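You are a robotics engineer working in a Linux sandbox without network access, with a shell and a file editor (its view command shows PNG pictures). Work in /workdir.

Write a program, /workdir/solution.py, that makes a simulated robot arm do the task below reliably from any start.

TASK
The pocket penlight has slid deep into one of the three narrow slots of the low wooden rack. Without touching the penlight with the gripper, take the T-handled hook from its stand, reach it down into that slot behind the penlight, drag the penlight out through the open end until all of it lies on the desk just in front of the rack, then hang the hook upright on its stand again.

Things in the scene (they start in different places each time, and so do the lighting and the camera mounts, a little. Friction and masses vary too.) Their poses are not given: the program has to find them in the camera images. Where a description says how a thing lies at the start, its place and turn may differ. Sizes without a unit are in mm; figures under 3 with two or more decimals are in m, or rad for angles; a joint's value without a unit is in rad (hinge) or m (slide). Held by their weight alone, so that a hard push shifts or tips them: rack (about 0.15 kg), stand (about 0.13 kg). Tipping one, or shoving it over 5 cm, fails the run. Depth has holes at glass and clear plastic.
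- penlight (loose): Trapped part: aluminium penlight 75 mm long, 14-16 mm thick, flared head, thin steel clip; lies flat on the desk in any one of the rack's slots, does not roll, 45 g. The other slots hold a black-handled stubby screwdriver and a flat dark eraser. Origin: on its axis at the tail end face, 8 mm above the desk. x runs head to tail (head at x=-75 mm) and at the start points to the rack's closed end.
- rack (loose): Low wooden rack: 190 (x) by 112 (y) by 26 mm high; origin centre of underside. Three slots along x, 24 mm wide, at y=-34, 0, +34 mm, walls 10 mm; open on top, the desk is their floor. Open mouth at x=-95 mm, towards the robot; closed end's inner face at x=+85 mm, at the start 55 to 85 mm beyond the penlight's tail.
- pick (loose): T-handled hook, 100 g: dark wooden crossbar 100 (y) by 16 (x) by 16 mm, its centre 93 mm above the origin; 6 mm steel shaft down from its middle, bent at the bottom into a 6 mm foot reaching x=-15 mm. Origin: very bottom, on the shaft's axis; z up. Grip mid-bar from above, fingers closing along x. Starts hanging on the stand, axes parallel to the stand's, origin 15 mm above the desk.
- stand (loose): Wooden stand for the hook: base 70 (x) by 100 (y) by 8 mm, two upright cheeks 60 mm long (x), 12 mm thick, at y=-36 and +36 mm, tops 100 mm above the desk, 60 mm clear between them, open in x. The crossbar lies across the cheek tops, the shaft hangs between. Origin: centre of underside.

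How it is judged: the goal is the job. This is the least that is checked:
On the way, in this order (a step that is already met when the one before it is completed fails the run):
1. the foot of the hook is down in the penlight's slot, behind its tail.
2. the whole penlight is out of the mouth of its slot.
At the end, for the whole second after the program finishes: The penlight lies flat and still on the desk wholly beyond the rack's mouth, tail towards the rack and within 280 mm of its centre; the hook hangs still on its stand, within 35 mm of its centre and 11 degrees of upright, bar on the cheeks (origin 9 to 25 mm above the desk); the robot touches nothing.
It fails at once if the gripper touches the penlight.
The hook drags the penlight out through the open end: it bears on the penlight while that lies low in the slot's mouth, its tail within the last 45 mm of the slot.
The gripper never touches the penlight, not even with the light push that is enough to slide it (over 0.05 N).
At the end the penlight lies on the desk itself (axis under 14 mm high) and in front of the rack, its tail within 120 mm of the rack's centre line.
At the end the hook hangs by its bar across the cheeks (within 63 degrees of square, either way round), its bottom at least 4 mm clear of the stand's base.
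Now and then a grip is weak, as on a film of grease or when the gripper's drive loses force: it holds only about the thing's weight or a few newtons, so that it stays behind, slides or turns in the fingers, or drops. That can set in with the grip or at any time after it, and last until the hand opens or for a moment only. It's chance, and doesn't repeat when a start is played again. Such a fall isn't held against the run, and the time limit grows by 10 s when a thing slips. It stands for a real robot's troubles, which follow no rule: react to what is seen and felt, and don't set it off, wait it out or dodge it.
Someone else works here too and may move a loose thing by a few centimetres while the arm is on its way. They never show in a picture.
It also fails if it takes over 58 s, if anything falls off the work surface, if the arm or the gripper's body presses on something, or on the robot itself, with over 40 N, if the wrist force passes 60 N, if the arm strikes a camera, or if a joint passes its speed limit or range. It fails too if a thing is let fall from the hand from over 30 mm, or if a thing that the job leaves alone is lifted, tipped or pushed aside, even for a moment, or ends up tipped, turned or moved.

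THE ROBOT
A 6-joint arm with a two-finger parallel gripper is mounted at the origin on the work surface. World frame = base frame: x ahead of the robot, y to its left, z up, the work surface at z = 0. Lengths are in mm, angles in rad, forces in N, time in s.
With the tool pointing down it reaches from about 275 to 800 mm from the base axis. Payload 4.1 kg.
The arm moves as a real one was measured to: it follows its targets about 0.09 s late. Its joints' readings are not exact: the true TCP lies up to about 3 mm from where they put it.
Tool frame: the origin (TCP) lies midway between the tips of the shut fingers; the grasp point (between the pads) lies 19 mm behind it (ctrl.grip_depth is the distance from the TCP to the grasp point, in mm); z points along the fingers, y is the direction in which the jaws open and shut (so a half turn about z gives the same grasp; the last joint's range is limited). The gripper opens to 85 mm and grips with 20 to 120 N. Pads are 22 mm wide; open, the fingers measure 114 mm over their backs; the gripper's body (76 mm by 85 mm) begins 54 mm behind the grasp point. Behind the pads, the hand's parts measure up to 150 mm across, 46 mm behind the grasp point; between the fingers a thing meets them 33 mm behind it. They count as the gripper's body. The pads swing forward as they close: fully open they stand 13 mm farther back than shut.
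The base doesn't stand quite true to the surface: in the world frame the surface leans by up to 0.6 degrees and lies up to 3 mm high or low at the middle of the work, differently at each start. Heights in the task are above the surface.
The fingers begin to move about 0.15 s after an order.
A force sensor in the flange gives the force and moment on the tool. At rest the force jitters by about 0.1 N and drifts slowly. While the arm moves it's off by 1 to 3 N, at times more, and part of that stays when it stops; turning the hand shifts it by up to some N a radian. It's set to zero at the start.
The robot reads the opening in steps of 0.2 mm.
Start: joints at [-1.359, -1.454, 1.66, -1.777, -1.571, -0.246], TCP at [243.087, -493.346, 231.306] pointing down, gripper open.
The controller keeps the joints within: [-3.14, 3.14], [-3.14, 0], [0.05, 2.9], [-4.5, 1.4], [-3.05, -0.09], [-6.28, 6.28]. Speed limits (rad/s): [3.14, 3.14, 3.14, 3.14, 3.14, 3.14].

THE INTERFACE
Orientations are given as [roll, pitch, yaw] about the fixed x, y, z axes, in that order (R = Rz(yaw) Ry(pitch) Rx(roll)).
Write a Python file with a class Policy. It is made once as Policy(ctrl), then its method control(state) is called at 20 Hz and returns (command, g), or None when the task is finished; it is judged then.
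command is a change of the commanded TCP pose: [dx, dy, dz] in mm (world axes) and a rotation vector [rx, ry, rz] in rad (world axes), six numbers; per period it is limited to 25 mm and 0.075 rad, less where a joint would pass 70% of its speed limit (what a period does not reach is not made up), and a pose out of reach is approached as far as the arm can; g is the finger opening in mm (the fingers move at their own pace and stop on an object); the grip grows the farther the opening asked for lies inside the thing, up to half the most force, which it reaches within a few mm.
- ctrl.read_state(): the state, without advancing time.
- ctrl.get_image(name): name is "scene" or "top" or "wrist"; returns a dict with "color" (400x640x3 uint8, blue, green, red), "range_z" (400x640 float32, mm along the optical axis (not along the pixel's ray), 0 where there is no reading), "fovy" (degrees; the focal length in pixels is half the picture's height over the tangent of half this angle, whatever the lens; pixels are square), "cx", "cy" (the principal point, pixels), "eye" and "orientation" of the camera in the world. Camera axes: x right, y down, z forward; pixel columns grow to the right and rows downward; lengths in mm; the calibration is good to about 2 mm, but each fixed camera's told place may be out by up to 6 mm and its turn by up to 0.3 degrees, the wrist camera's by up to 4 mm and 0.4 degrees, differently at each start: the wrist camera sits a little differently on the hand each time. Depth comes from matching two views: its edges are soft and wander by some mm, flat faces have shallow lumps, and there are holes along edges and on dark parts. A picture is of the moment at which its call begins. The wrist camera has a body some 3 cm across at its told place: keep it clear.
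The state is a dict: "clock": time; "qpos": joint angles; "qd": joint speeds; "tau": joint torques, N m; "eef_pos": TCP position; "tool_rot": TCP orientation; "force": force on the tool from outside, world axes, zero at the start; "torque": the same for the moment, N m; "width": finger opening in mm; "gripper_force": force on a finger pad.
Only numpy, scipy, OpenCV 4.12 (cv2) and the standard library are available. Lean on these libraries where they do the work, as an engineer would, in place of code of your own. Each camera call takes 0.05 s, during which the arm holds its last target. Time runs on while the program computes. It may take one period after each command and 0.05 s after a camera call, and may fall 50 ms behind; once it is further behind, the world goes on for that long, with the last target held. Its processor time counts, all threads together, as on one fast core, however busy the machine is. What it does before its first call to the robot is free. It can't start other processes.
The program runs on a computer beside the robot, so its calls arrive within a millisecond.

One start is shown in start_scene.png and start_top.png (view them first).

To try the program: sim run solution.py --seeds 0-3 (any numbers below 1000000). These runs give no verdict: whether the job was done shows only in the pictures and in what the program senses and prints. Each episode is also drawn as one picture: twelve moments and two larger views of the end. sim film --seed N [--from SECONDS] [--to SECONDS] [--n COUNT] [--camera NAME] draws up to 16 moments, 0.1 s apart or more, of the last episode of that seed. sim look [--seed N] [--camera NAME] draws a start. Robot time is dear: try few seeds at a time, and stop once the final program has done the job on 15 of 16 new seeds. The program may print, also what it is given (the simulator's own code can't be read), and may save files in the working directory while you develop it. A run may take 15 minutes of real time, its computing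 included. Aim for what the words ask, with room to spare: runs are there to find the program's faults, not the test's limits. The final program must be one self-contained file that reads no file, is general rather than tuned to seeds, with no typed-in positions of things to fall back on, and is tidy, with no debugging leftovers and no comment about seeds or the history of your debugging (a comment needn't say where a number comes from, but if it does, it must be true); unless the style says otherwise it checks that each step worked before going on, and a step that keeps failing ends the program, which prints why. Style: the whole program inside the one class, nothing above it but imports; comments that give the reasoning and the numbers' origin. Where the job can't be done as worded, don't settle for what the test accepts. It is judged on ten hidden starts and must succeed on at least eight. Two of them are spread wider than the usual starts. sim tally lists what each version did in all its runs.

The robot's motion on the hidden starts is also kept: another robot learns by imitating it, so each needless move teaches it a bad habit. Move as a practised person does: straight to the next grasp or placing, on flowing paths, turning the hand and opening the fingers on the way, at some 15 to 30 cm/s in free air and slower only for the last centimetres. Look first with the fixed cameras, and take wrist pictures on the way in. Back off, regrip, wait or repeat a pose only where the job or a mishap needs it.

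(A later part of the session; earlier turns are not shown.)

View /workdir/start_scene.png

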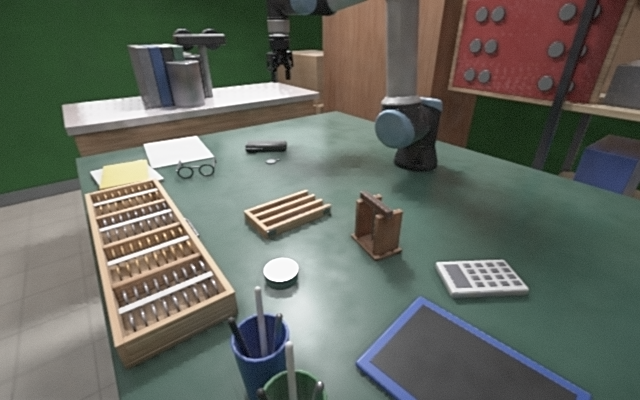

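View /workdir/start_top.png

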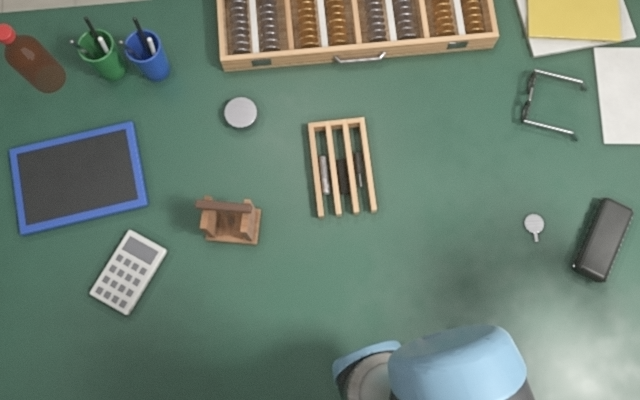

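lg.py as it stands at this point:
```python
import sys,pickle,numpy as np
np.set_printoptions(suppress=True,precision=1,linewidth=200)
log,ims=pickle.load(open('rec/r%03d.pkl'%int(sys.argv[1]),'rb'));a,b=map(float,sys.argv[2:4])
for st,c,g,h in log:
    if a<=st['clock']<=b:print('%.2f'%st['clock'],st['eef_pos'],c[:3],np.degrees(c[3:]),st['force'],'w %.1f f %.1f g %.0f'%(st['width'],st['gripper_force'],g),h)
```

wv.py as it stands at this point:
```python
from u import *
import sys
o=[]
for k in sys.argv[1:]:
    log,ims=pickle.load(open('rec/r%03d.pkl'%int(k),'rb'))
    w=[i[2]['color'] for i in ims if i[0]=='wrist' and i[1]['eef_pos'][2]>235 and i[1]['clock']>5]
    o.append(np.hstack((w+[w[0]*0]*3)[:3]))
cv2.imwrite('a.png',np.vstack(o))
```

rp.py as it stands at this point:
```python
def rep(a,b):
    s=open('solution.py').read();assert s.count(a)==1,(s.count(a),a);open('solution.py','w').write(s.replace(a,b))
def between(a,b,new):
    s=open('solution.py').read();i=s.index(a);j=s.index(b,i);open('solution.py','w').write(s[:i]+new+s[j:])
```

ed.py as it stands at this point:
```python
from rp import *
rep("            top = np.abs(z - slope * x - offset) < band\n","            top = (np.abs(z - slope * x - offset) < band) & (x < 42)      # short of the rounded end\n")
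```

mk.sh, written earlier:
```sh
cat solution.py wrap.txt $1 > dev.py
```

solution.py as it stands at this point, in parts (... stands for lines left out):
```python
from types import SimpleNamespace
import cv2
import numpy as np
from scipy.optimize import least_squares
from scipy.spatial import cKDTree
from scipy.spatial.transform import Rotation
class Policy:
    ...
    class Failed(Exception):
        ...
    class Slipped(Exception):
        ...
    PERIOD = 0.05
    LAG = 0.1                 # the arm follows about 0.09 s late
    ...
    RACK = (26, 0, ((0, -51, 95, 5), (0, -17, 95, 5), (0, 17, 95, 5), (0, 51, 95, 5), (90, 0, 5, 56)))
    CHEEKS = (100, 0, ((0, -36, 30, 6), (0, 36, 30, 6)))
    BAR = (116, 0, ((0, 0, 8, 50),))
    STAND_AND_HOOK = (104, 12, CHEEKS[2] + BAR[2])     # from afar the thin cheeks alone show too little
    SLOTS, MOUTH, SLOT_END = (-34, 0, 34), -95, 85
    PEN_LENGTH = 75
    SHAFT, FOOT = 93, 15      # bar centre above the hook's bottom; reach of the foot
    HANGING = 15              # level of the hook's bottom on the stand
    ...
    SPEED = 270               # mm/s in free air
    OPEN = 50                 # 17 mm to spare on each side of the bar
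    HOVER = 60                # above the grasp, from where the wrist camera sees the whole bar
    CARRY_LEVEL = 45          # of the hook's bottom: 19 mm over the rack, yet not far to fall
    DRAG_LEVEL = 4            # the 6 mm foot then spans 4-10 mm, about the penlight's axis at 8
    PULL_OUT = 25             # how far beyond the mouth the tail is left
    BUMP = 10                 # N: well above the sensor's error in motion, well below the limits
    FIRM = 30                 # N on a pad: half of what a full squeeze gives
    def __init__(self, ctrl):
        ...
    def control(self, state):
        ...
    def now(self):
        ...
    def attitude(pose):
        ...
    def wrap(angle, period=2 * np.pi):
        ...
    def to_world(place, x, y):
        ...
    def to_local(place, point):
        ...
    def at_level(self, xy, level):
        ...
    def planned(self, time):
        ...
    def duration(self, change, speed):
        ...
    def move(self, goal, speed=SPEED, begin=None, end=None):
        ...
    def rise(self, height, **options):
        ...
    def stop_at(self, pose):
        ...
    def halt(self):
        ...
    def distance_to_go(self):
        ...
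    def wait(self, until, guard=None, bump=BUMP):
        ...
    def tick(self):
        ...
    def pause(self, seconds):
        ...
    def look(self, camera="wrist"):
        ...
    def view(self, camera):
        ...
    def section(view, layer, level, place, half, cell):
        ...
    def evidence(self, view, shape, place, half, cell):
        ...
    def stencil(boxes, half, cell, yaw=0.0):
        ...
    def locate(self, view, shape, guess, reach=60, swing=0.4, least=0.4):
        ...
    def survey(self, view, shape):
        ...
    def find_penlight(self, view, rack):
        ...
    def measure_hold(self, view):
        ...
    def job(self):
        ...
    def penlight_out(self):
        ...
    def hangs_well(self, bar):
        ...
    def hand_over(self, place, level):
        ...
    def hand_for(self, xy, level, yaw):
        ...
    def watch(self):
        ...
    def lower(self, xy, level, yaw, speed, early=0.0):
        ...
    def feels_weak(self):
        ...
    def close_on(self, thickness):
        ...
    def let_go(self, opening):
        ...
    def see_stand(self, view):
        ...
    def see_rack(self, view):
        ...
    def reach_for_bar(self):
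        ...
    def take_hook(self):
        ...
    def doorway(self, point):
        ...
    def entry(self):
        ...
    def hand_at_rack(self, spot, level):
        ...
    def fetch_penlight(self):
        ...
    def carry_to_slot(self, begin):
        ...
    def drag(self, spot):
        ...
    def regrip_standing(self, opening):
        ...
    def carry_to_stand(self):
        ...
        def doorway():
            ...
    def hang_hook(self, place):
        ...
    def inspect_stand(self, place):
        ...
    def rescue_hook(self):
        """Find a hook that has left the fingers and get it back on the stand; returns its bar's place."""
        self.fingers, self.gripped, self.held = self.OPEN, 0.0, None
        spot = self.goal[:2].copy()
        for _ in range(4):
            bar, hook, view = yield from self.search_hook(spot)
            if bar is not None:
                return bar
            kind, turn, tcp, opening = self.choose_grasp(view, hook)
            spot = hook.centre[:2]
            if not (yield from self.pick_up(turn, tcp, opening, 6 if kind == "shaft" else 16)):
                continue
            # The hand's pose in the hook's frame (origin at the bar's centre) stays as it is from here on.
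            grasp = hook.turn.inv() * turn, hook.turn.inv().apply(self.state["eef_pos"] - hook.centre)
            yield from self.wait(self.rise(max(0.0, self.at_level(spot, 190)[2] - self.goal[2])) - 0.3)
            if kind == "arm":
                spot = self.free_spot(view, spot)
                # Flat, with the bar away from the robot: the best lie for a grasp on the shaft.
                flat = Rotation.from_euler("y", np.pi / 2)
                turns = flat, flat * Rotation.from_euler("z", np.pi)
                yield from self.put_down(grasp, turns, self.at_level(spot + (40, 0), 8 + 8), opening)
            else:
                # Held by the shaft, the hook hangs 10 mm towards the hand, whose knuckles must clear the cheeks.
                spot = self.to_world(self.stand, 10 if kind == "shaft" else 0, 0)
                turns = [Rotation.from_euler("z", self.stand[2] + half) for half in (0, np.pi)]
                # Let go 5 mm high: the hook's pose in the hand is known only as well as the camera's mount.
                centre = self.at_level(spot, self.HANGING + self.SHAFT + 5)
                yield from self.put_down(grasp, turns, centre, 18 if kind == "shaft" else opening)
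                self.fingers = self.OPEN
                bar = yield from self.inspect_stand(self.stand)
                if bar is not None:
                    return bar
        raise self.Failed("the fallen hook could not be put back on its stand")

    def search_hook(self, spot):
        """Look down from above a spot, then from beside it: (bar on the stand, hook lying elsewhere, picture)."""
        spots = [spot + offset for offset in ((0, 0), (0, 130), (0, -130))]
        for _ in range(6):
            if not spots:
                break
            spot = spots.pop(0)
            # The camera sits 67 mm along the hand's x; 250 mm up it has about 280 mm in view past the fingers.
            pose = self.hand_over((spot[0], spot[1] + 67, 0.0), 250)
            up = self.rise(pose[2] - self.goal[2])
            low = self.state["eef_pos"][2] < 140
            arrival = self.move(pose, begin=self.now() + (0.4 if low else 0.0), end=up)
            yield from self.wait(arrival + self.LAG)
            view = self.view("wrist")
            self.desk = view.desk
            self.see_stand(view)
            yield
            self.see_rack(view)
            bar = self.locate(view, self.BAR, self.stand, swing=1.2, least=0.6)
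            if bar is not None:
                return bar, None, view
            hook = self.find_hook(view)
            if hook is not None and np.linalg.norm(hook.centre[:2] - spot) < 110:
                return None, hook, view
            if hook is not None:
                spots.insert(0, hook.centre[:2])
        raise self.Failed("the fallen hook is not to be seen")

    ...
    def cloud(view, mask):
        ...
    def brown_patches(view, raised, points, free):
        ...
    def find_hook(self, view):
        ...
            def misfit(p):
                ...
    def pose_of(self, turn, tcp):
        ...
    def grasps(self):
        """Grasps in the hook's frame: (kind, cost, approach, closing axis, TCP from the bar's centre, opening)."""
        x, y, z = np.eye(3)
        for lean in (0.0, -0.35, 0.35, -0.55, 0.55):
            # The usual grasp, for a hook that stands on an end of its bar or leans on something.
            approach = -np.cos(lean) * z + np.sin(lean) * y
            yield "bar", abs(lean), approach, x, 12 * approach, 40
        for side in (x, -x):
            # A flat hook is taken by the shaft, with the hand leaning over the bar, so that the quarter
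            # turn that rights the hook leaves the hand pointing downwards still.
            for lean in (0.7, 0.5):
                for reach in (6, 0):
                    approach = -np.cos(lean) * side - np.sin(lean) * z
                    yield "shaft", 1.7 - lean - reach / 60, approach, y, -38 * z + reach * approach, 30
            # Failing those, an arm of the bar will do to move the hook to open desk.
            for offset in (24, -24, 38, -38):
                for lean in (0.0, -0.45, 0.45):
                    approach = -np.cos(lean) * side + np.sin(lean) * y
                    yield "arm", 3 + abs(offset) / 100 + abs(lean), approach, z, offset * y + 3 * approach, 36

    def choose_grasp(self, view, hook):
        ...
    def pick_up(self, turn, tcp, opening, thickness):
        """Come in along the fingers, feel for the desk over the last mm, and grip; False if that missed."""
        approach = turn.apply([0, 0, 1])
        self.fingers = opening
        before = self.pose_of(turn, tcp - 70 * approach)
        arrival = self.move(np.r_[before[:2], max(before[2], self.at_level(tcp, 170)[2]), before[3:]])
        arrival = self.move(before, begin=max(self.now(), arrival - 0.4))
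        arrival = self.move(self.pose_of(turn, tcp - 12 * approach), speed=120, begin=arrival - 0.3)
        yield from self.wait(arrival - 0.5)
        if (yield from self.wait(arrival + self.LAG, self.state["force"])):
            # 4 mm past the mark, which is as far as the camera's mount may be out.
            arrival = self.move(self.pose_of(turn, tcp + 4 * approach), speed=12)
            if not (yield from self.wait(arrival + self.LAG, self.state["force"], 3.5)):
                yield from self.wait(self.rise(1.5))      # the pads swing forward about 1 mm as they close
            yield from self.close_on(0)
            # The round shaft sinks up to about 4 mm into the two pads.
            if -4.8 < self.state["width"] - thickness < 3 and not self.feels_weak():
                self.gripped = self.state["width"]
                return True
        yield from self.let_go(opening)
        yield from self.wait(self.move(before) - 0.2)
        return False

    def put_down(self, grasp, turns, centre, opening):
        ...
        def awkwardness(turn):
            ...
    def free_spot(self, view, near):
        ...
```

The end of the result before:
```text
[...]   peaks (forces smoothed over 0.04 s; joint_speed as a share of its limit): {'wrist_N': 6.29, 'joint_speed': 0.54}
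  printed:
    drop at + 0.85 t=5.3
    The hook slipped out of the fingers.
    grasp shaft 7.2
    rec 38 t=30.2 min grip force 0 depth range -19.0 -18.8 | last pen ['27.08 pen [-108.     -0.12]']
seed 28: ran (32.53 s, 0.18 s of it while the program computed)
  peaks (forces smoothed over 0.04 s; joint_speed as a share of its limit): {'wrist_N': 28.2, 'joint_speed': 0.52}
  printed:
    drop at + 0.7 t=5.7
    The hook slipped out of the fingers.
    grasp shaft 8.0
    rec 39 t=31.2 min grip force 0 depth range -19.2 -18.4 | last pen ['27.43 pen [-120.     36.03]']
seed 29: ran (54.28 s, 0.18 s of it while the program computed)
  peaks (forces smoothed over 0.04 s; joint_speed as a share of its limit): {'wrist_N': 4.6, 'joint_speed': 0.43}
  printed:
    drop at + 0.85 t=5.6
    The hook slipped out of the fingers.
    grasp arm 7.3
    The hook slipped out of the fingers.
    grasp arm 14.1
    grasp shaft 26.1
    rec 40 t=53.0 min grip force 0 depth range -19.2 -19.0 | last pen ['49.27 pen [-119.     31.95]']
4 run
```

```bash
cd /workdir; awk '$1>5' rec/r037.txt; grep -E "hook|grasp" rec/r039.txt rec/r040.txt; python3 lg.py 40 11 13 | awk 'NR%2'; python3 - <<'E'
import pickle,numpy as np
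np.set_printoptions(suppress=True,precision=1,linewidth=200)
log,_=pickle.load(open('rec/r039.pkl','rb'))
for l in log:
    if np.linalg.norm(l[0]['force'])>9:print(l[0]['clock'],l[0]['eef_pos'],l[0]['force'],l[0]['width'])
E
python3 wv.py 37 39 40; sim film --seed 26 --from 5.3 --to 7.5 --n 12 --camera scene
```

View /workdir/a.png

```text
5.38 hold (array([-0.3 , -2.26, 74.32]), 'tilt 0.0 depth -18.7')
7.33 locate 100  [589.26 264.   -14.14] desk -1.2 8ms
7.38 locate 26  None desk 0.0 8ms
7.38 locate 116  None desk 0.0 10ms
7.38 hook (array([755.46, 219.46,   7.28]), [[-0.95, 0.32, -0.01], [0.32, 0.95, 0.0], [0.01, -0.0, -1.0]])
8.43 locate 100  [590.21 264.78 -14.43] desk -1.7 4ms
8.47 locate 26  None desk 0.0 7ms
8.47 locate 116  None desk 0.0 9ms
8.47 hook None
9.68 locate 100  [589.44 266.18 -14.36] desk -1.7 10ms
9.72 locate 26  None desk 0.0 10ms
9.72 locate 116  None desk 0.0 7ms
9.72 hook (array([754.55, 219.75,   6.78]), [[-0.95, 0.32, 0.0], [0.32, 0.95, 0.0], [-0.0, 0.0, -1.0]])
10.93 locate 100  [590.35 264.61 -14.38] desk -1.7 8ms
10.97 locate 26  None desk 0.0 6ms
10.97 locate 116  None desk 0.0 8ms
10.97 hook None
12.53 locate 100  [589.21 262.48 -14.13] desk -0.7 8ms
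12.57 locate 26  [631.36 -90.62   6.14] desk -0.8 14ms
12.57 pen None
12.57 locate 116  None desk 0.0 10ms
12.57 hook (array([755.92, 219.35,   8.06]), [[-0.95, 0.31, -0.01], [0.31, 0.95, 0.01], [0.01, 0.0, -1.0]])
14.12 locate 100  [590.19 264.68 -14.34] desk -1.7 8ms
14.18 locate 26  None desk 0.0 6ms
14.18 locate 116  None desk 0.0 10ms
14.18 hook None
rec/r039.txt:8.03 hook (array([429.16, 209.13,  11.94]), [[-0.02, -0.06, 1.0], [-0.97, 0.25, -0.01], [-0.25, -0.97, -0.06]])
rec/r039.txt:8.03 grasp shaft [439.84 249.83   9.97  -1.82   0.76   0.01]
rec/r040.txt:7.33 hook (array([400.62, 240.85,   9.31]), [[0.01, -0.0, -1.0], [-0.53, 0.85, -0.01], [0.85, 0.53, 0.01]])
rec/r040.txt:7.33 grasp arm [420.64 208.52   6.65  -1.02  -0.01   0.01]
rec/r040.txt:14.07 hook (array([402.52, 242.27,   8.97]), [[0.01, -0.01, -1.0], [-0.53, 0.85, -0.01], [0.85, 0.53, 0.0]])
rec/r040.txt:14.07 grasp arm [422.85 210.13   6.37  -1.01  -0.01   0.  ]
rec/r040.txt:26.12 hook (array([550.44, 130.9 ,  10.53]), [[0.01, -0.01, -1.0], [-0.03, 1.0, -0.01], [1.0, 0.03, 0.01]])
rec/r040.txt:26.12 grasp shaft [512.46 129.67  10.08  -3.12  -0.69   0.01]
11.03 [420.7 208.5   4.7] [420.7 208.5   3.5] [-58.3  -0.5   0.3] [ 0.1 -0.1  0.2] w 36.0 f 0.0 g 36 False
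11.12 [420.7 208.5   3.8] [420.7 208.5   3. ] [-58.3  -0.5   0.3] [0.4 0.2 0.3] w 36.0 f 0.0 g 36 False
11.22 [420.7 208.5   3.1] [420.7 208.5   2.7] [-58.3  -0.5   0.3] [ 0.7 -0.3  0.4] w 36.0 f 0.0 g 36 False
11.32 [420.7 208.5   2.8] [420.7 208.5   2.6] [-58.3  -0.5   0.3] [ 0.5 -0.5  0.2] w 36.0 f 0.0 g 36 False
11.43 [420.7 208.5   2.7] [420.7 208.5   2.6] [-58.3  -0.5   0.3] [ 0.8 -0.2  0. ] w 36.0 f 0.0 g 36 False
11.53 [420.7 208.5   2.7] [420.7 208.5   2.6] [-58.3  -0.5   0.3] [ 0.8 -0.3  0.1] w 36.0 f 0.0 g 0 False
11.62 [420.7 208.5   2.6] [420.7 208.5   2.6] [-58.3  -0.5   0.3] [ 0.5 -0.2  0.2] w 36.0 f 0.0 g 0 False
11.72 [420.7 208.5   2.6] [420.7 208.5   2.6] [-58.3  -0.5   0.3] [ 0.6 -0.4  0.2] w 30.1 f 0.0 g 0 False
11.82 [420.7 208.5   2.6] [420.7 208.5   2.6] [-58.3  -0.5   0.3] [-1.9 -2.3  8.8] w 15.5 f 23.2 g 0 False
11.93 [420.9 208.5   2.9] [420.7 208.5   2.7] [-58.3  -0.5   0.3] [0.7 0.  3.6] w 14.5 f 59.2 g 0 True
12.03 [420.9 208.5   2.9] [420.7 208.5   4.7] [-58.3  -0.5   0.3] [1.  0.  0.8] w 14.3 f 59.6 g 0 True
12.12 [420.6 208.5   4. ] [420.7 208.5  11.5] [-58.3  -0.5   0.3] [ 0.4  0.3 -1.6] w 15.8 f 8.9 g 0 True
12.22 [420.5 208.5   9.4] [420.7 208.5  25. ] [-58.3  -0.5   0.3] [ 0.5  0.3 -1.3] w 15.8 f 6.7 g 0 True
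12.32 [420.4 208.4  20.9] [420.7 208.5  45.2] [-58.3  -0.5   0.3] [-0.9  0.8 -1.9] w 15.3 f 0.0 g 0 True
12.43 [420.6 208.5  39.1] [420.7 208.5  57.3] [-58.3  -0.5   0.3] [ 0.2  0.2 -1.2] w 0.5 f 0.0 g 50 False
12.53 [421.4 208.7  55.6] [420.7 208.5  59.3] [-58.3  -0.5   0.3] [-0.4  1.4  2. ] w 0.0 f 0.0 g 50 False
12.62 [420.8 208.6  58.8] [420.7 208.5  66.1] [-58.3  -0.5   0.3] [-0.3  0.4 -0.8] w 6.0 f 0.0 g 50 False
12.72 [420.5 208.5  64.1] [420.7 208.5  79.6] [-58.3  -0.5   0.3] [ 0.2  0.4 -1.6] w 20.7 f 0.0 g 50 False
12.82 [420.5 208.5  75.5] [420.7 208.6  99.8] [-58.3  -0.5   0.3] [ 1.   0.1 -2.1] w 35.7 f 0.0 g 50 False
12.93 [420.6 208.6  93.8] [420.7 209.9 124.8] [-58.9  -0.5   0.3] [ 0.   0.3 -0.5] w 49.5 f 0.0 g 50 False
12.075 [440.2 250.7   9. ] [ -9.  -12.1  11.6] 29.92
12.125 [440.4 250.8   8.9] [-18.5 -21.   23.6] 30.090000000000003
12.175 [440.3 250.7   9.1] [-7.7 -7.4  6.9] 29.92
picture: /workdir/pics/part_1_26.png
```

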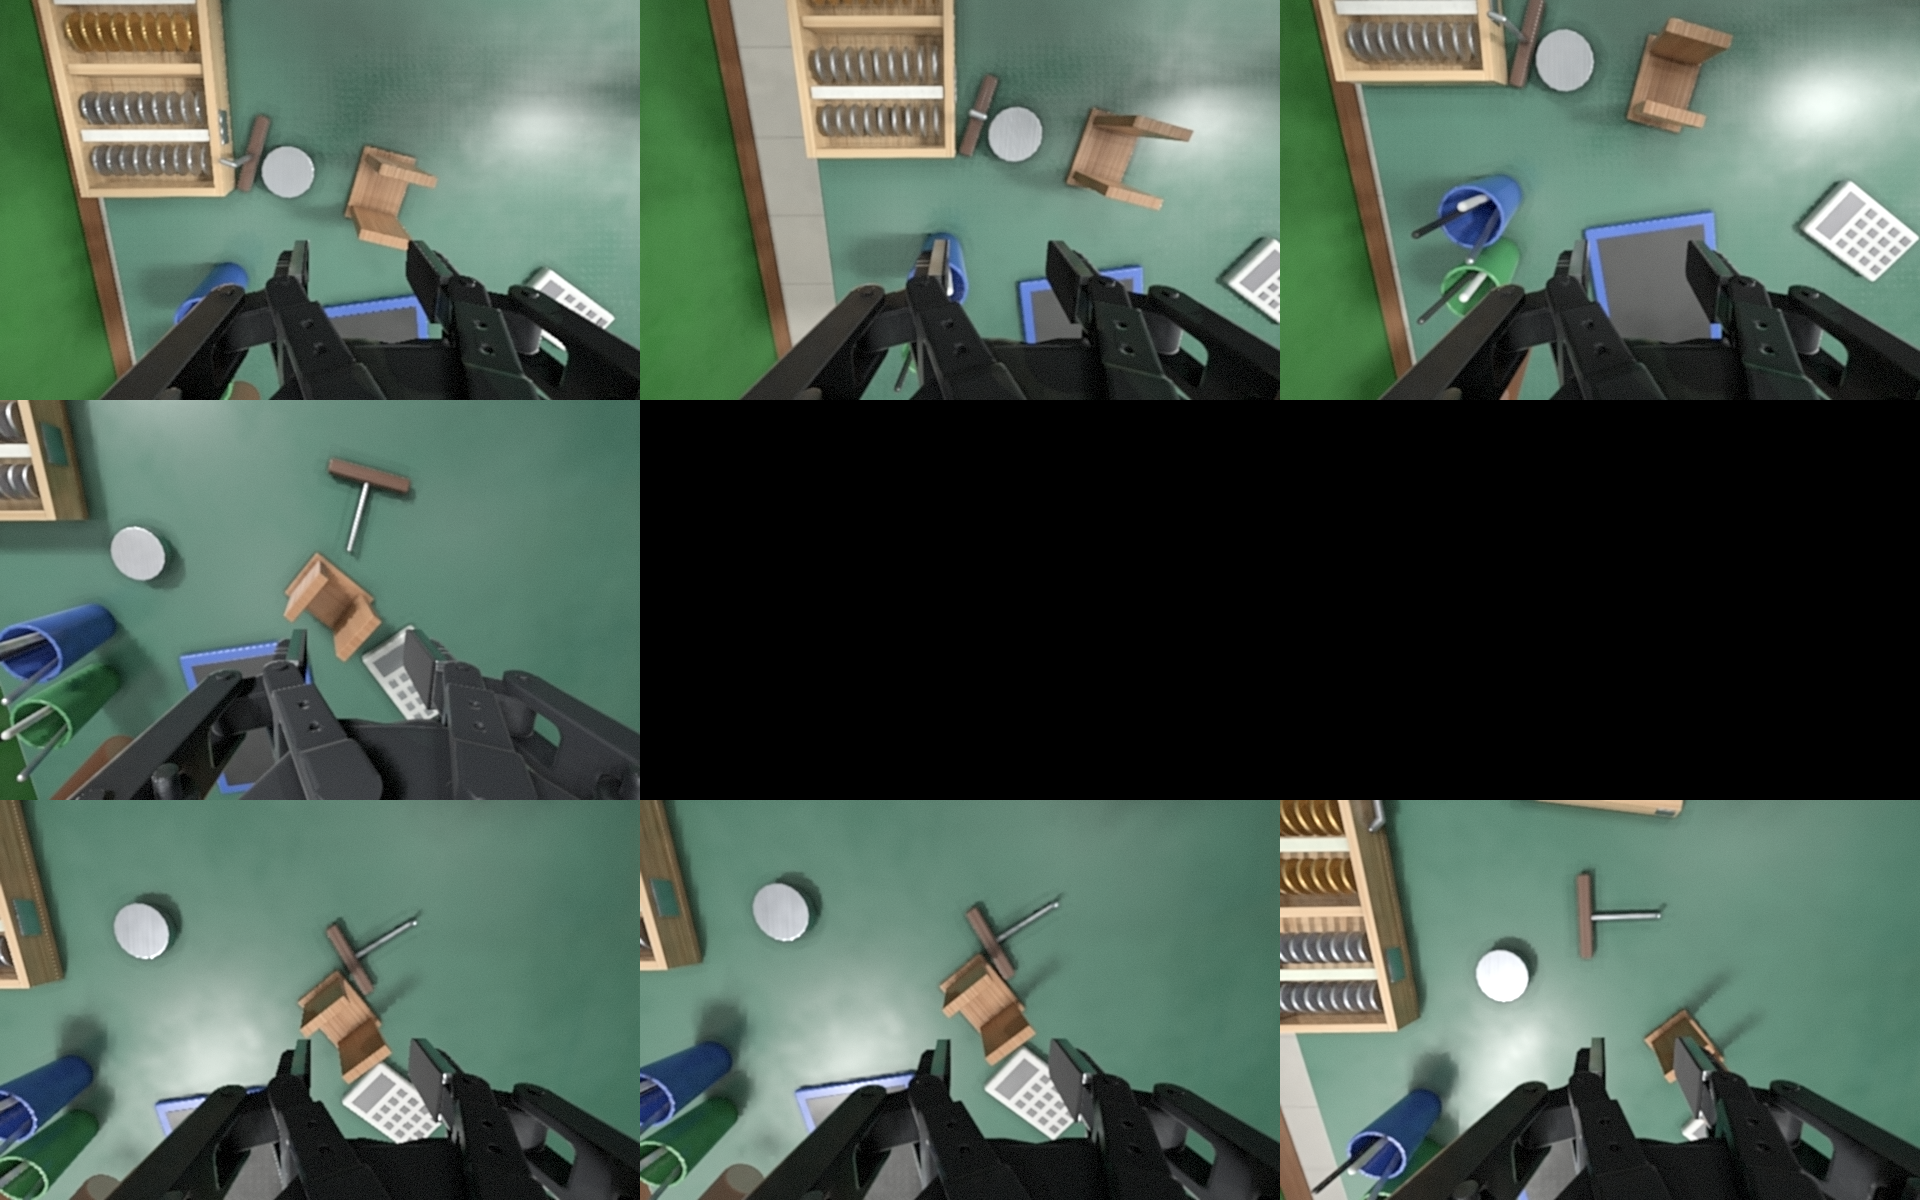

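```bash
cd /workdir; cat > ed.py <<'E'
from rp import *
rep('''        for side in (x, -x):
''','''        # A hook that stands upside down on its bar is taken by the foot end, to be laid flat.
        yield "foot", 2.5, z, y, -68 * z, 30
        for side in (x, -x):
''')
rep('6 if kind == "shaft" else 16','6 if kind in ("shaft", "foot") else 16')
rep('''            else:
                # Held by the shaft''','''            elif kind == "foot":
                # With its bar on the desk and tipped half way over, it falls flat. The hand leans away from the stand.
                spot = self.free_spot(view, spot)
                side = np.copysign(1.0, self.stand[1] - spot[1])
                turns = [Rotation.from_euler("zyz", [half, 0.75 * np.pi, side * np.pi / 2]) for half in (0, np.pi)]
                yield from self.put_down(grasp, turns, self.at_level(spot + (0, 30 * side), 12 + 4), opening)
            else:
                # Held by the shaft''')
rep("- spot) < 110:","- spot) < 180:")
rep("tcp - 12 * approach), speed=120","tcp - 10 * approach), speed=120")
rep('''            # 4 mm past the mark, which is as far as the camera's mount may be out.
''','''            # 4 mm past the mark, which is as far as the camera's mount may be out; slowly, as the desk is hard.
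''')
rep("speed=12)","speed=7)")
E
python3 ed.py; (cat drop.txt; echo 'WHEN=[.7]') > d1.txt; sh mk.sh d1.txt; sim run dev.py --seeds 26,28
```

```text
seed 26: ran (47.15 s, 0.15 s of it while the program computed)
  peaks (forces smoothed over 0.04 s; joint_speed as a share of its limit): {'wrist_N': 16.22, 'joint_speed': 0.69}
  printed:
    drop at + 0.7 t=5.5
    The hook slipped out of the fingers.
    grasp arm 7.3
    grasp shaft 25.0
    Stopped: the hook is not to be seen on its stand
    rec 41 t=45.9 min grip force 0 depth range -18.6 -16.1 | last pen ['0.10 pen [  8.5 -33. ]']
seed 28: ran (24.47 s, 0.22 s of it while the program computed)
  peaks (forces smoothed over 0.04 s; joint_speed as a share of its limit): {'wrist_N': 4.09, 'joint_speed': 0.42}
  printed:
    drop at + 0.7 t=5.7
    The hook slipped out of the fingers.
    The hook slipped out of the fingers.
    rec 42 t=23.2 min grip force 0 depth range -18.5 3.1 | last pen ['19.31 pen [-119.     35.48]']
seed 26 drawn, picture: /workdir/pics/film_56_26.png
seed 28 drawn, picture: /workdir/pics/film_56_28.png
2 run
```

```bash
cd /workdir; awk '$1>5' rec/r041.txt; echo; awk '$1>5 && $1<17' rec/r042.txt; python3 - <<'E'
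import pickle,numpy as np
np.set_printoptions(suppress=True,precision=1,linewidth=200)
log,_=pickle.load(open('rec/r041.pkl','rb'))
for l in log[::12]:
    print('%.1f'%l[0]['clock'],l[0]['eef_pos'],l[1][:3]-l[0]['eef_pos'],np.degrees(l[1][3:]),l[0]['qpos'],l[0]['force'],round(l[0]['width']))
E
```

View /workdir/pics/film_56_26.png

```text
5.30 hold (array([-0.58, -2.03, 76.91]), 'tilt 0.4 depth -16.1')
7.25 locate 100  [589.76 263.95 -14.42] desk -1.2 12ms
7.30 locate 26  None desk 0.0 7ms
7.30 locate 116  None desk 0.0 9ms
7.30 hook (array([740.34, 227.21,  31.44]), [[-0.41, 0.08, 0.91], [0.2, 0.98, 0.0], [-0.89, 0.19, -0.42]])
7.30 grasp arm [733.94 191.07  28.84  -1.58   0.41   0.47]
24.90 locate 100  [589.72 263.34 -14.35] desk -0.9 8ms
24.95 locate 26  None desk 0.0 10ms
24.95 locate 116  None desk 0.0 8ms
24.95 hook (array([675.4 , 117.86,   7.74]), [[-0.06, -0.0, -1.0], [-0.03, 1.0, -0.0], [1.0, 0.03, -0.06]])
25.00 grasp shaft [634.29 116.63   5.01  -3.11  -0.56   0.  ]
41.25 locate 100  [583.9  262.29 -14.28] desk -1.2 12ms
41.35 locate 116  None desk 0.0 7ms
42.55 locate 100  [583.86 264.25 -14.2 ] desk -1.3 8ms
42.60 locate 26  None desk 0.0 11ms
42.60 locate 116  [590.3  261.57 -14.52] desk -1.3 16ms
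43.10 locate 116  [590.12 260.41 -14.42] desk -1.4 8ms
43.10 locate 100  [583.74 263.4  -14.05] desk -1.4 5ms
43.30 locate 116  None desk 0.0 8ms
43.30 locate 116  [590.28 260.56 -14.53] desk -1.2 5ms
43.50 locate 116  None desk 0.0 4ms
43.50 locate 116  [589.91 259.53 -14.29] desk -1.1 8ms
43.70 locate 116  None desk 0.0 12ms
43.70 locate 116  None desk 0.0 10ms
43.90 locate 116 top [592.66 266.41 -14.16] desk -7.4 8ms
44.10 locate 116  None desk 0.0 8ms
44.10 locate 116  None desk 0.0 6ms
44.30 locate 116  None desk 0.0 12ms
44.30 locate 116  None desk 0.0 5ms
44.50 locate 116  None desk 0.0 8ms
44.50 locate 116  None desk 0.0 8ms
44.70 locate 116  None desk 0.0 12ms
44.70 locate 116  None desk 0.0 10ms
44.90 locate 116 top [593.13 267.09 -14.22] desk -7.6 8ms
45.10 locate 116  None desk 0.0 8ms
45.10 locate 116  None desk 0.0 5ms
45.30 locate 116  None desk 0.0 8ms
45.30 locate 116  None desk 0.0 5ms
45.50 locate 116  None desk 0.0 8ms
45.50 locate 116  None desk 0.0 8ms
45.70 locate 116  None desk 0.0 8ms
45.70 locate 116  None desk 0.0 8ms

5.06 hold (array([ 0.1 , -3.16, 74.57]), 'tilt -0.5 depth -18.4')
5.46 hold (array([ 0.85, -3.16, 96.13]), 'tilt -0.8 depth 3.1')
7.56 locate 100  [475.8  359.58  51.  ] desk 3.6 12ms
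7.61 locate 26  None desk 0.0 10ms
7.61 locate 116  [476.26 365.18  50.99] desk 3.6 11ms
8.66 locate 116  [478.34 366.95  51.05] desk 3.1 12ms
8.66 locate 100  [477.66 361.44  50.96] desk 3.1 9ms
9.01 locate 116  [478.49 367.92  51.24] desk 2.8 8ms
9.01 locate 100  [478.13 362.59  50.88] desk 2.8 8ms
9.81 hold (array([-0.32, -2.79, 74.48]), 'tilt -0.4 depth -18.5')
10.21 hold (array([ 0.51, -3.25, 95.83]), 'tilt -0.4 depth 2.8')
12.31 locate 100  [475.7  359.38  51.23] desk 3.6 8ms
12.36 locate 26  None desk 0.0 9ms
12.36 locate 116  [475.08 363.41  50.95] desk 3.6 11ms
13.41 locate 116  [477.5  365.24  51.06] desk 3.1 12ms
13.41 locate 100  [477.8  361.44  50.8 ] desk 3.1 10ms
13.76 locate 116  [477.52 366.3   50.96] desk 2.8 8ms
13.76 locate 100  [478.36 363.11  50.79] desk 2.8 7ms
14.56 hold (array([ 0.13, -3.26, 74.54]), 'tilt -0.5 depth -18.5')
14.96 hold (array([ 0.36, -3.27, 74.58]), 'tilt -0.6 depth -18.4')
16.76 hold (array([ 0.1 , -3.06, 74.54]), 'tilt -0.5 depth -18.5')
16.76 locate 26  [578.53 -55.83 -13.17] desk 3.4 14ms
16.76 pen [ 6.   34.57]
16.96 hold (array([ 0.26, -2.95, 74.57]), 'tilt -0.6 depth -18.4')
16.96 locate 26  [577.92 -56.79 -13.01] desk 3.2 15ms
16.96 pen [ 7.   34.37]
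0.0 [ 243.1 -493.4  231.3] [0.  0.1 0. ] [-63.8   0.    0. ] [-1.4 -1.5  1.7 -1.8 -1.6 -0.2] [0. 0. 0.] 85
0.7 [ 268.  -438.4  231.3] [13.9 31.2  0.1] [-68.7   0.    0. ] [-1.3 -1.5  1.8 -1.8 -1.6 -0.1] [-0.1 -0.3 -0.3] 50
1.3 [ 334.4 -291.2  231.4] [14.1 31.7 -0. ] [-77.1   0.    0. ] [-1.  -1.7  1.9 -1.8 -1.6  0.3] [-0.8 -0.  -1. ] 50
1.9 [ 401.  -143.6  231.3] [14.1 31.8  0. ] [-85.6   0.    0. ] [-0.7 -1.8  2.  -1.8 -1.6  0.8] [-1.4 -0.6 -0.4] 50
2.5 [467.7   4.  227.4] [14.1 31.8 -6.7] [-94.   0.   0.] [-0.3 -1.7  1.9 -1.8 -1.6  1.3] [-0.3  1.  -0.6] 50
3.1 [534.2 151.7 179.9] [ 14.1  31.8 -11.7] [-102.4    0.     0. ] [ 0.  -1.4  1.7 -1.9 -1.6  1.8] [ 0.4  0.6 -0.1] 50
3.9 [588.4 258.8 147.3] [ 0.9  0.2 -1.7] [-104.2    0.     0. ] [ 0.2 -1.2  1.5 -1.9 -1.6  2. ] [-0.1 -0.  -0.3] 50
4.5 [589.3 259.2  89.8] [ 0.1  0.1 -1.9] [-104.2    0.     0. ] [ 0.2 -1.1  1.6 -2.1 -1.6  2. ] [ 0.4  0.2 -0.3] 50
5.2 [589.1 259.2  97.1] [ 0.3  0.1 16.1] [-104.2    0.     0. ] [ 0.2 -1.1  1.6 -2.  -1.6  2. ] [ 0.3  0.2 -2.6] 15
5.8 [636.7 247.6 120.2] [  8.8 -11.5   0.5] [-103.8   -0.4    0. ] [ 0.2 -1.1  1.4 -1.9 -1.6  2. ] [ 1.   0.6 -1. ] 18
6.4 [647.4 173.9 137.9] [ 0.2  0.2 27.1] [-100.3   -0.4    0. ] [ 0.1 -1.1  1.5 -1.9 -1.6  1.8] [-0.2  0.3 -1.1] 28
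7.0 [647.7 232.6 248.1] [-0.1  8.3  0.7] [-90.  -0.   0.] [ 0.1 -1.1  1.2 -1.6 -1.6  1.7] [ 0.2  0.7 -0.2] 50
7.7 [652.5 235.  242.1] [  7.3 -10.8 -11.2] [-90.1   5.3   6.1] [ 0.1 -1.1  1.2 -1.7 -1.5  1.7] [-0.3  1.6  0.2] 36
8.2 [697.9 172.1 170.9] [  3.5  -4.9 -21.5] [-90.4  23.3  26.7] [-0.1 -1.2  1.8 -2.5 -1.2  1.7] [ 0.1 -0.1  0.9] 36
8.8 [706.8 170.1  77.5] [  5.8   4.5 -10.5] [-90.4  23.5  27. ] [-0.1 -1.1  1.9 -2.8 -1.2  1.7] [0.3 1.1 0.3] 36
9.4 [729.1 187.4  37.2] [ 0.3  0.1 -0.2] [-90.4  23.5  27. ] [-0.1 -0.9  1.8 -2.9 -1.2  1.7] [1.1 0.6 0.3] 36
10.1 [729.7 187.8  36.4] [ 0.3  0.2 -0.5] [-90.4  23.5  27. ] [-0.1 -0.9  1.8 -2.9 -1.2  1.7] [0.7 0.7 0.1] 36
10.7 [731.5 189.2  33.1] [ 0.4  0.3 -0.7] [-90.4  23.5  27. ] [-0.1 -0.9  1.8 -2.9 -1.2  1.7] [1.2 1.1 0.5] 36
11.2 [733.4 190.7  29.7] [ 0.4  0.3 -0.7] [-90.4  23.5  27. ] [-0.1 -0.9  1.8 -2.9 -1.2  1.7] [1.1 1.1 0.1] 36
11.8 [735.3 192.1  26.3] [ 0.3  0.2 -0.5] [-90.4  23.5  27. ] [-0.1 -0.9  1.8 -2.9 -1.2  1.7] [ 0.7  0.3 -0.4] 36
12.4 [735.8 192.5  25.5] [ 0. -0.  0.] [-90.4  23.5  27. ] [-0.1 -0.9  1.8 -2.9 -1.2  1.7] [ 0.9  0.2 -0.4] 36
13.1 [735.5 192.4  43.4] [ 0.2  0.  24.7] [-90.4  23.5  27. ] [-0.1 -0.9  1.8 -2.9 -1.2  1.7] [ 0.9  0.9 -1.5] 14
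13.7 [735.9 192.5 176. ] [-0.2 -0.  11. ] [-90.6  23.5  26.9] [-0.1 -1.1  1.7 -2.6 -1.2  1.7] [ 0.3  0.5 -1.2] 14
14.2 [729.5 187.9 188.8] [-2.9 -2.   0.3] [-115.4   23.8   23.2] [-0.  -1.2  1.7 -2.6 -1.3  2. ] [ 1.   1.7 -2. ] 14
14.8 [715.8 178.1 188.8] [-2.8 -2.2  0.3] [-152.7   24.3   17.6] [ 0.1 -1.2  1.7 -2.6 -1.7  2.7] [ 0.7 -0.7 -1.2] 14
15.4 [702.1 168.2 188.8] [-2.9 -2.2  0.2] [-190.1   24.8   12. ] [ 0.2 -1.2  1.6 -2.4 -1.9  3.3] [ 0.3 -0.2 -0.3] 14
16.1 [688.5 158.4 188.8] [-2.9 -2.2  0.2] [-227.5   25.3    6.4] [ 0.2 -1.1  1.4 -2.1 -2.   4. ] [ 0.2 -0.  -1.5] 14
16.6 [674.9 148.5 188.7] [-2.5 -1.9  0.2] [-263.5   25.7    1. ] [ 0.2 -1.   1.3 -1.8 -2.   4.7] [-0.5  0.  -0.8] 14
17.2 [670.1 145.  175.5] [ -0.1  -0.  -16.1] [-270.    25.8    0. ] [ 0.2 -1.   1.2 -1.7 -2.   4.9] [-0.8  0.1 -0.5] 14
17.9 [670.  145.   79.9] [  0.   -0.1 -21.4] [-270.    25.8    0. ] [ 0.2 -0.9  1.4 -1.9 -2.   4.9] [-0.4  0.2 -1.9] 14
18.4 [669.9 144.9  23.4] [ 0.1 -0.  -0. ] [-270.    25.8    0. ] [ 0.2 -0.9  1.4 -2.  -2.   4.9] [-0.4  0.  -1.5] 14
19.1 [670.  145.   15.3] [ 0.1 -0.  -2.9] [-270.    25.8    0. ] [ 0.2 -0.9  1.4 -2.1 -2.   4.9] [-0.6  0.3 -1.2] 14
19.6 [670.  144.9   8.4] [ 0.1 -0.   0.2] [-270.    25.8    0. ] [ 0.2 -0.8  1.4 -2.1 -2.   4.9] [-0.7 -0.2 -1. ] 14
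20.2 [669.9 155.   29.1] [ 0.2 11.4 23.6] [-270.    25.8    0. ] [ 0.2 -0.9  1.4 -2.  -2.   4.9] [ 0.6 -1.  -0.4] 36
20.9 [670.1 175.4 126.9] [-0.1 -0.  23.7] [-270.    25.8    0. ] [ 0.2 -0.9  1.3 -1.8 -2.   5. ] [-0.2 -0.8  0.6] 36
21.4 [670.2 175.4 234.2] [-0.6 -0.  13.3] [-268.    25.5    0. ] [ 0.2 -1.   1.1 -1.5 -2.   5. ] [-0.5 -0.4  0.1] 36
22.1 [664.2 175.7 248.8] [-1.8  0.   0.1] [-235.7   20.9    0. ] [ 0.2 -1.1  1.3 -1.8 -1.9  4.4] [ 0.3 -0.6  0.1] 36
22.6 [655.8 175.9 248.8] [-1.7  0.1  0.1] [-198.3   15.5    0. ] [ 0.1 -1.3  1.5 -2.  -1.7  3.7] [ 0.3  0.4 -0.5] 36
23.2 [647.5 176.3 248.8] [-1.8  0.1  0. ] [-160.8   10.1    0. ] [ 0.1 -1.3  1.5 -2.  -1.5  3. ] [-0.5  0.  -0.3] 36
23.9 [639.2 176.6 248.8] [-1.8  0.1  0. ] [-123.4    4.8    0. ] [ 0.  -1.2  1.4 -1.8 -1.5  2.3] [ 0.5  0.4 -0.2] 36
24.4 [631.3 177.  248.8] [-0.9  0.   0. ] [-91.7   0.2   0. ] [ 0.1 -1.2  1.3 -1.7 -1.6  1.7] [0.5 0.3 0.1] 36
25.1 [630.  176.9 248.7] [ 0.4 -0.6 -0.8] [-91.   -0.4   0. ] [ 0.1 -1.2  1.3 -1.7 -1.6  1.6] [-0.1 -0.2 -0.1] 36
25.8 [640.3 162.3 229. ] [ 3.7 -5.2 -6.9] [-119.6  -10.8    0. ] [ 0.1 -1.1  1.2 -1.6 -1.7  2.1] [-0.  -0.2 -0.4] 30
26.4 [657.1 138.6 196.9] [ 3.5 -5.3 -6.9] [-155.1  -23.7    0. ] [ 0.1 -0.9  0.9 -1.3 -1.7  2.7] [-1.1 -0.2  0.1] 30
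26.9 [671.2 118.5 162.6] [  0.4  -0.7 -22. ] [-178.2  -32.2    0.1] [-0.  -0.7  0.6 -1.  -1.6  3.1] [-1.5 -1.   0.9] 30
27.6 [667.7 117.7  58.4] [-5.9 -0.2 -9.6] [-178.3  -32.2    0.1] [-0.  -0.6  0.8 -1.2 -1.6  3.1] [-0.5  0.7  0.2] 30
28.1 [640.1 116.8  14.4] [-0.5 -0.  -0.9] [-178.3  -32.2    0.1] [-0.  -0.7  1.  -1.4 -1.6  3.1] [-0.4 -0.8  0.3] 30
28.8 [639.4 116.8  13. ] [-0.3 -0.  -0.5] [-178.3  -32.2    0.1] [-0.  -0.7  1.  -1.4 -1.6  3.1] [-0.6 -0.2  0.5] 30
29.4 [637.3 116.8   9.8] [-0.5 -0.  -0.7] [-178.3  -32.2    0.1] [-0.  -0.7  1.  -1.4 -1.6  3.1] [-1.2 -0.1  0.3] 30
29.9 [635.1 116.7   6.2] [-0.5 -0.  -0.7] [-178.3  -32.2    0.1] [-0.  -0.7  1.1 -1.4 -1.6  3.1] [-1.3 -0.3 -0.1] 30
30.6 [632.9 116.6   2.7] [-0.4 -0.  -0.6] [-178.3  -32.2    0.1] [-0.  -0.7  1.1 -1.4 -1.6  3.1] [ 0.3 -0.1  2.1] 30
31.1 [632.8 116.6   4.1] [0. 0. 0.] [-178.3  -32.2    0.1] [-0.  -0.7  1.1 -1.4 -1.6  3.1] [-1.4 -0.3  0.3] 9
31.8 [632.6 116.6  40.4] [ 0.2 -0.  31.2] [-178.3  -32.2    0.1] [-0.  -0.7  1.  -1.3 -1.6  3.1] [-1.6 -0.9 -1.7] 3
32.4 [633.  116.6 178.3] [-0.3  0.3  9.4] [-177.9  -32.     0.1] [-0.  -0.8  0.8 -1.  -1.6  3.1] [-1.5 -0.4 -0.4] 3
33.0 [628.7 132.3 189. ] [-1.8  6.2  0.2] [-153.7  -18.1    0. ] [ 0.  -0.9  1.  -1.3 -1.7  2.9] [-1.1 -1.  -1.4] 3
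33.5 [620.6 161.6 189.1] [-1.6  6.1  0.1] [-120.9    0.6    0. ] [ 0.1 -1.2  1.4 -1.8 -1.6  2.3] [-0.4 -0.2 -0.5] 3
34.1 [612.6 190.7 189. ] [-1.5  6.2  0.2] [-88.   19.3   0. ] [-0.  -1.3  1.6 -1.9 -1.3  1.6] [-0.1  0.2 -1.2] 3
34.8 [604.8 219.8 189. ] [-1.7  6.3  0.2] [-55.2  38.1   0. ] [-0.1 -1.1  1.3 -1.5 -1.1  0.9] [-0.2  0.6 -1.2] 3
35.4 [597.4 248.9 189.2] [-2.  6. -0.] [-22.8  56.6   0. ] [ 0.  -0.7  0.7 -0.7 -1.2  0.3] [-1.7  1.  -1.5] 3
36.0 [587.8 260.7 179. ] [  5.5   1.7 -10.4] [-14.4  61.4   0. ] [ 0.1 -0.4  0.1 -0.3 -1.3  0.2] [-1.3  1.7  0.3] 3
36.5 [587.5 260.6  95.9] [ 5.8  1.8 -7.7] [-14.4  61.4   0. ] [ 0.1 -0.4  0.5 -0.6 -1.3  0.2] [-1.2  1.  -0.5] 3
37.1 [587.6 260.6  81.1] [ 5.8  1.8 -0.2] [-14.4  61.4   0. ] [ 0.1 -0.4  0.5 -0.6 -1.3  0.2] [-1.5  1.2  0. ] 3
37.8 [587.6 260.6  68.9] [5.8 1.8 1.1] [-14.4  61.4   0. ] [ 0.1 -0.4  0.5 -0.6 -1.3  0.2] [-0.9  1.3 -0.8] 3
38.4 [588.5 257.3  70.5] [23.3 -2.8 11.6] [-14.4  61.4   0. ] [ 0.1 -0.4  0.5 -0.6 -1.3  0.2] [-2.3  1.6 -0.7] 18
39.0 [611.3 240.9 123.7] [35.7  4.6 30.3] [-14.5  61.3   0. ] [ 0.1 -0.2  0.1 -0.3 -1.3  0.2] [-1.4  1.4  0. ] 18
39.5 [599.5 243.  145.8] [34.3  6.6 10.9] [-35.2  47.2   0. ] [ 0.  -0.7  0.8 -0.9 -1.2  0.3] [-0.7  0.9 -0.8] 50
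40.1 [579.  249.2 142.1] [34.9  6.6 10.9] [-66.4  25.9   0. ] [-0.  -1.1  1.5 -1.7 -1.1  1. ] [-0.9  0.5 -0.9] 50
40.8 [559.  255.5 138.3] [35.4  6.4 10.9] [-97.1   4.9   0. ] [ 0.1 -1.3  1.7 -2.  -1.4  1.7] [ 0.1 -0.4  0.4] 50
41.4 [550.6 258.2 136.8] [39.2  5.1 12.9] [-104.4    0.     0. ] [ 0.2 -1.3  1.7 -2.  -1.6  2.1] [ 0.   0.2 -0.1] 50
42.0 [552.1 266.3 224.4] [41.9 25.4 23.5] [-98.   0.   0.] [ 0.2 -1.3  1.5 -1.8 -1.6  2. ] [ 0.8 -0.8  0.4] 50
42.6 [560.3 322.7 237.3] [39.   4.6 10.7] [-90.1   0.    0. ] [ 0.3 -1.2  1.4 -1.7 -1.6  1.9] [-0.  -0.6 -0.8] 50
43.4 [548.2 263.7 145.7] [41.5 -2.5  2.9] [-104.3    0.     0. ] [ 0.2 -1.3  1.6 -2.  -1.6  2. ] [-0.2  0.7 -0.8] 50
44.1 [551.  255.2 136.3] [39.2  5.2 11.6] [-104.4    0.     0. ] [ 0.2 -1.3  1.7 -2.  -1.6  2.1] [ 0.5  0.6 -0.2] 50
45.0 [551.  255.2 136.3] [39.1  5.2 11.6] [-104.4    0.     0. ] [ 0.2 -1.3  1.7 -2.  -1.6  2.1] [ 0.4  0.4 -0.7] 50
45.8 [551.  255.2 136.3] [39.2  5.2 11.6] [-104.4    0.     0. ] [ 0.2 -1.3  1.7 -2.  -1.6  2.1] [ 0.3  0.5 -0.5] 50
```

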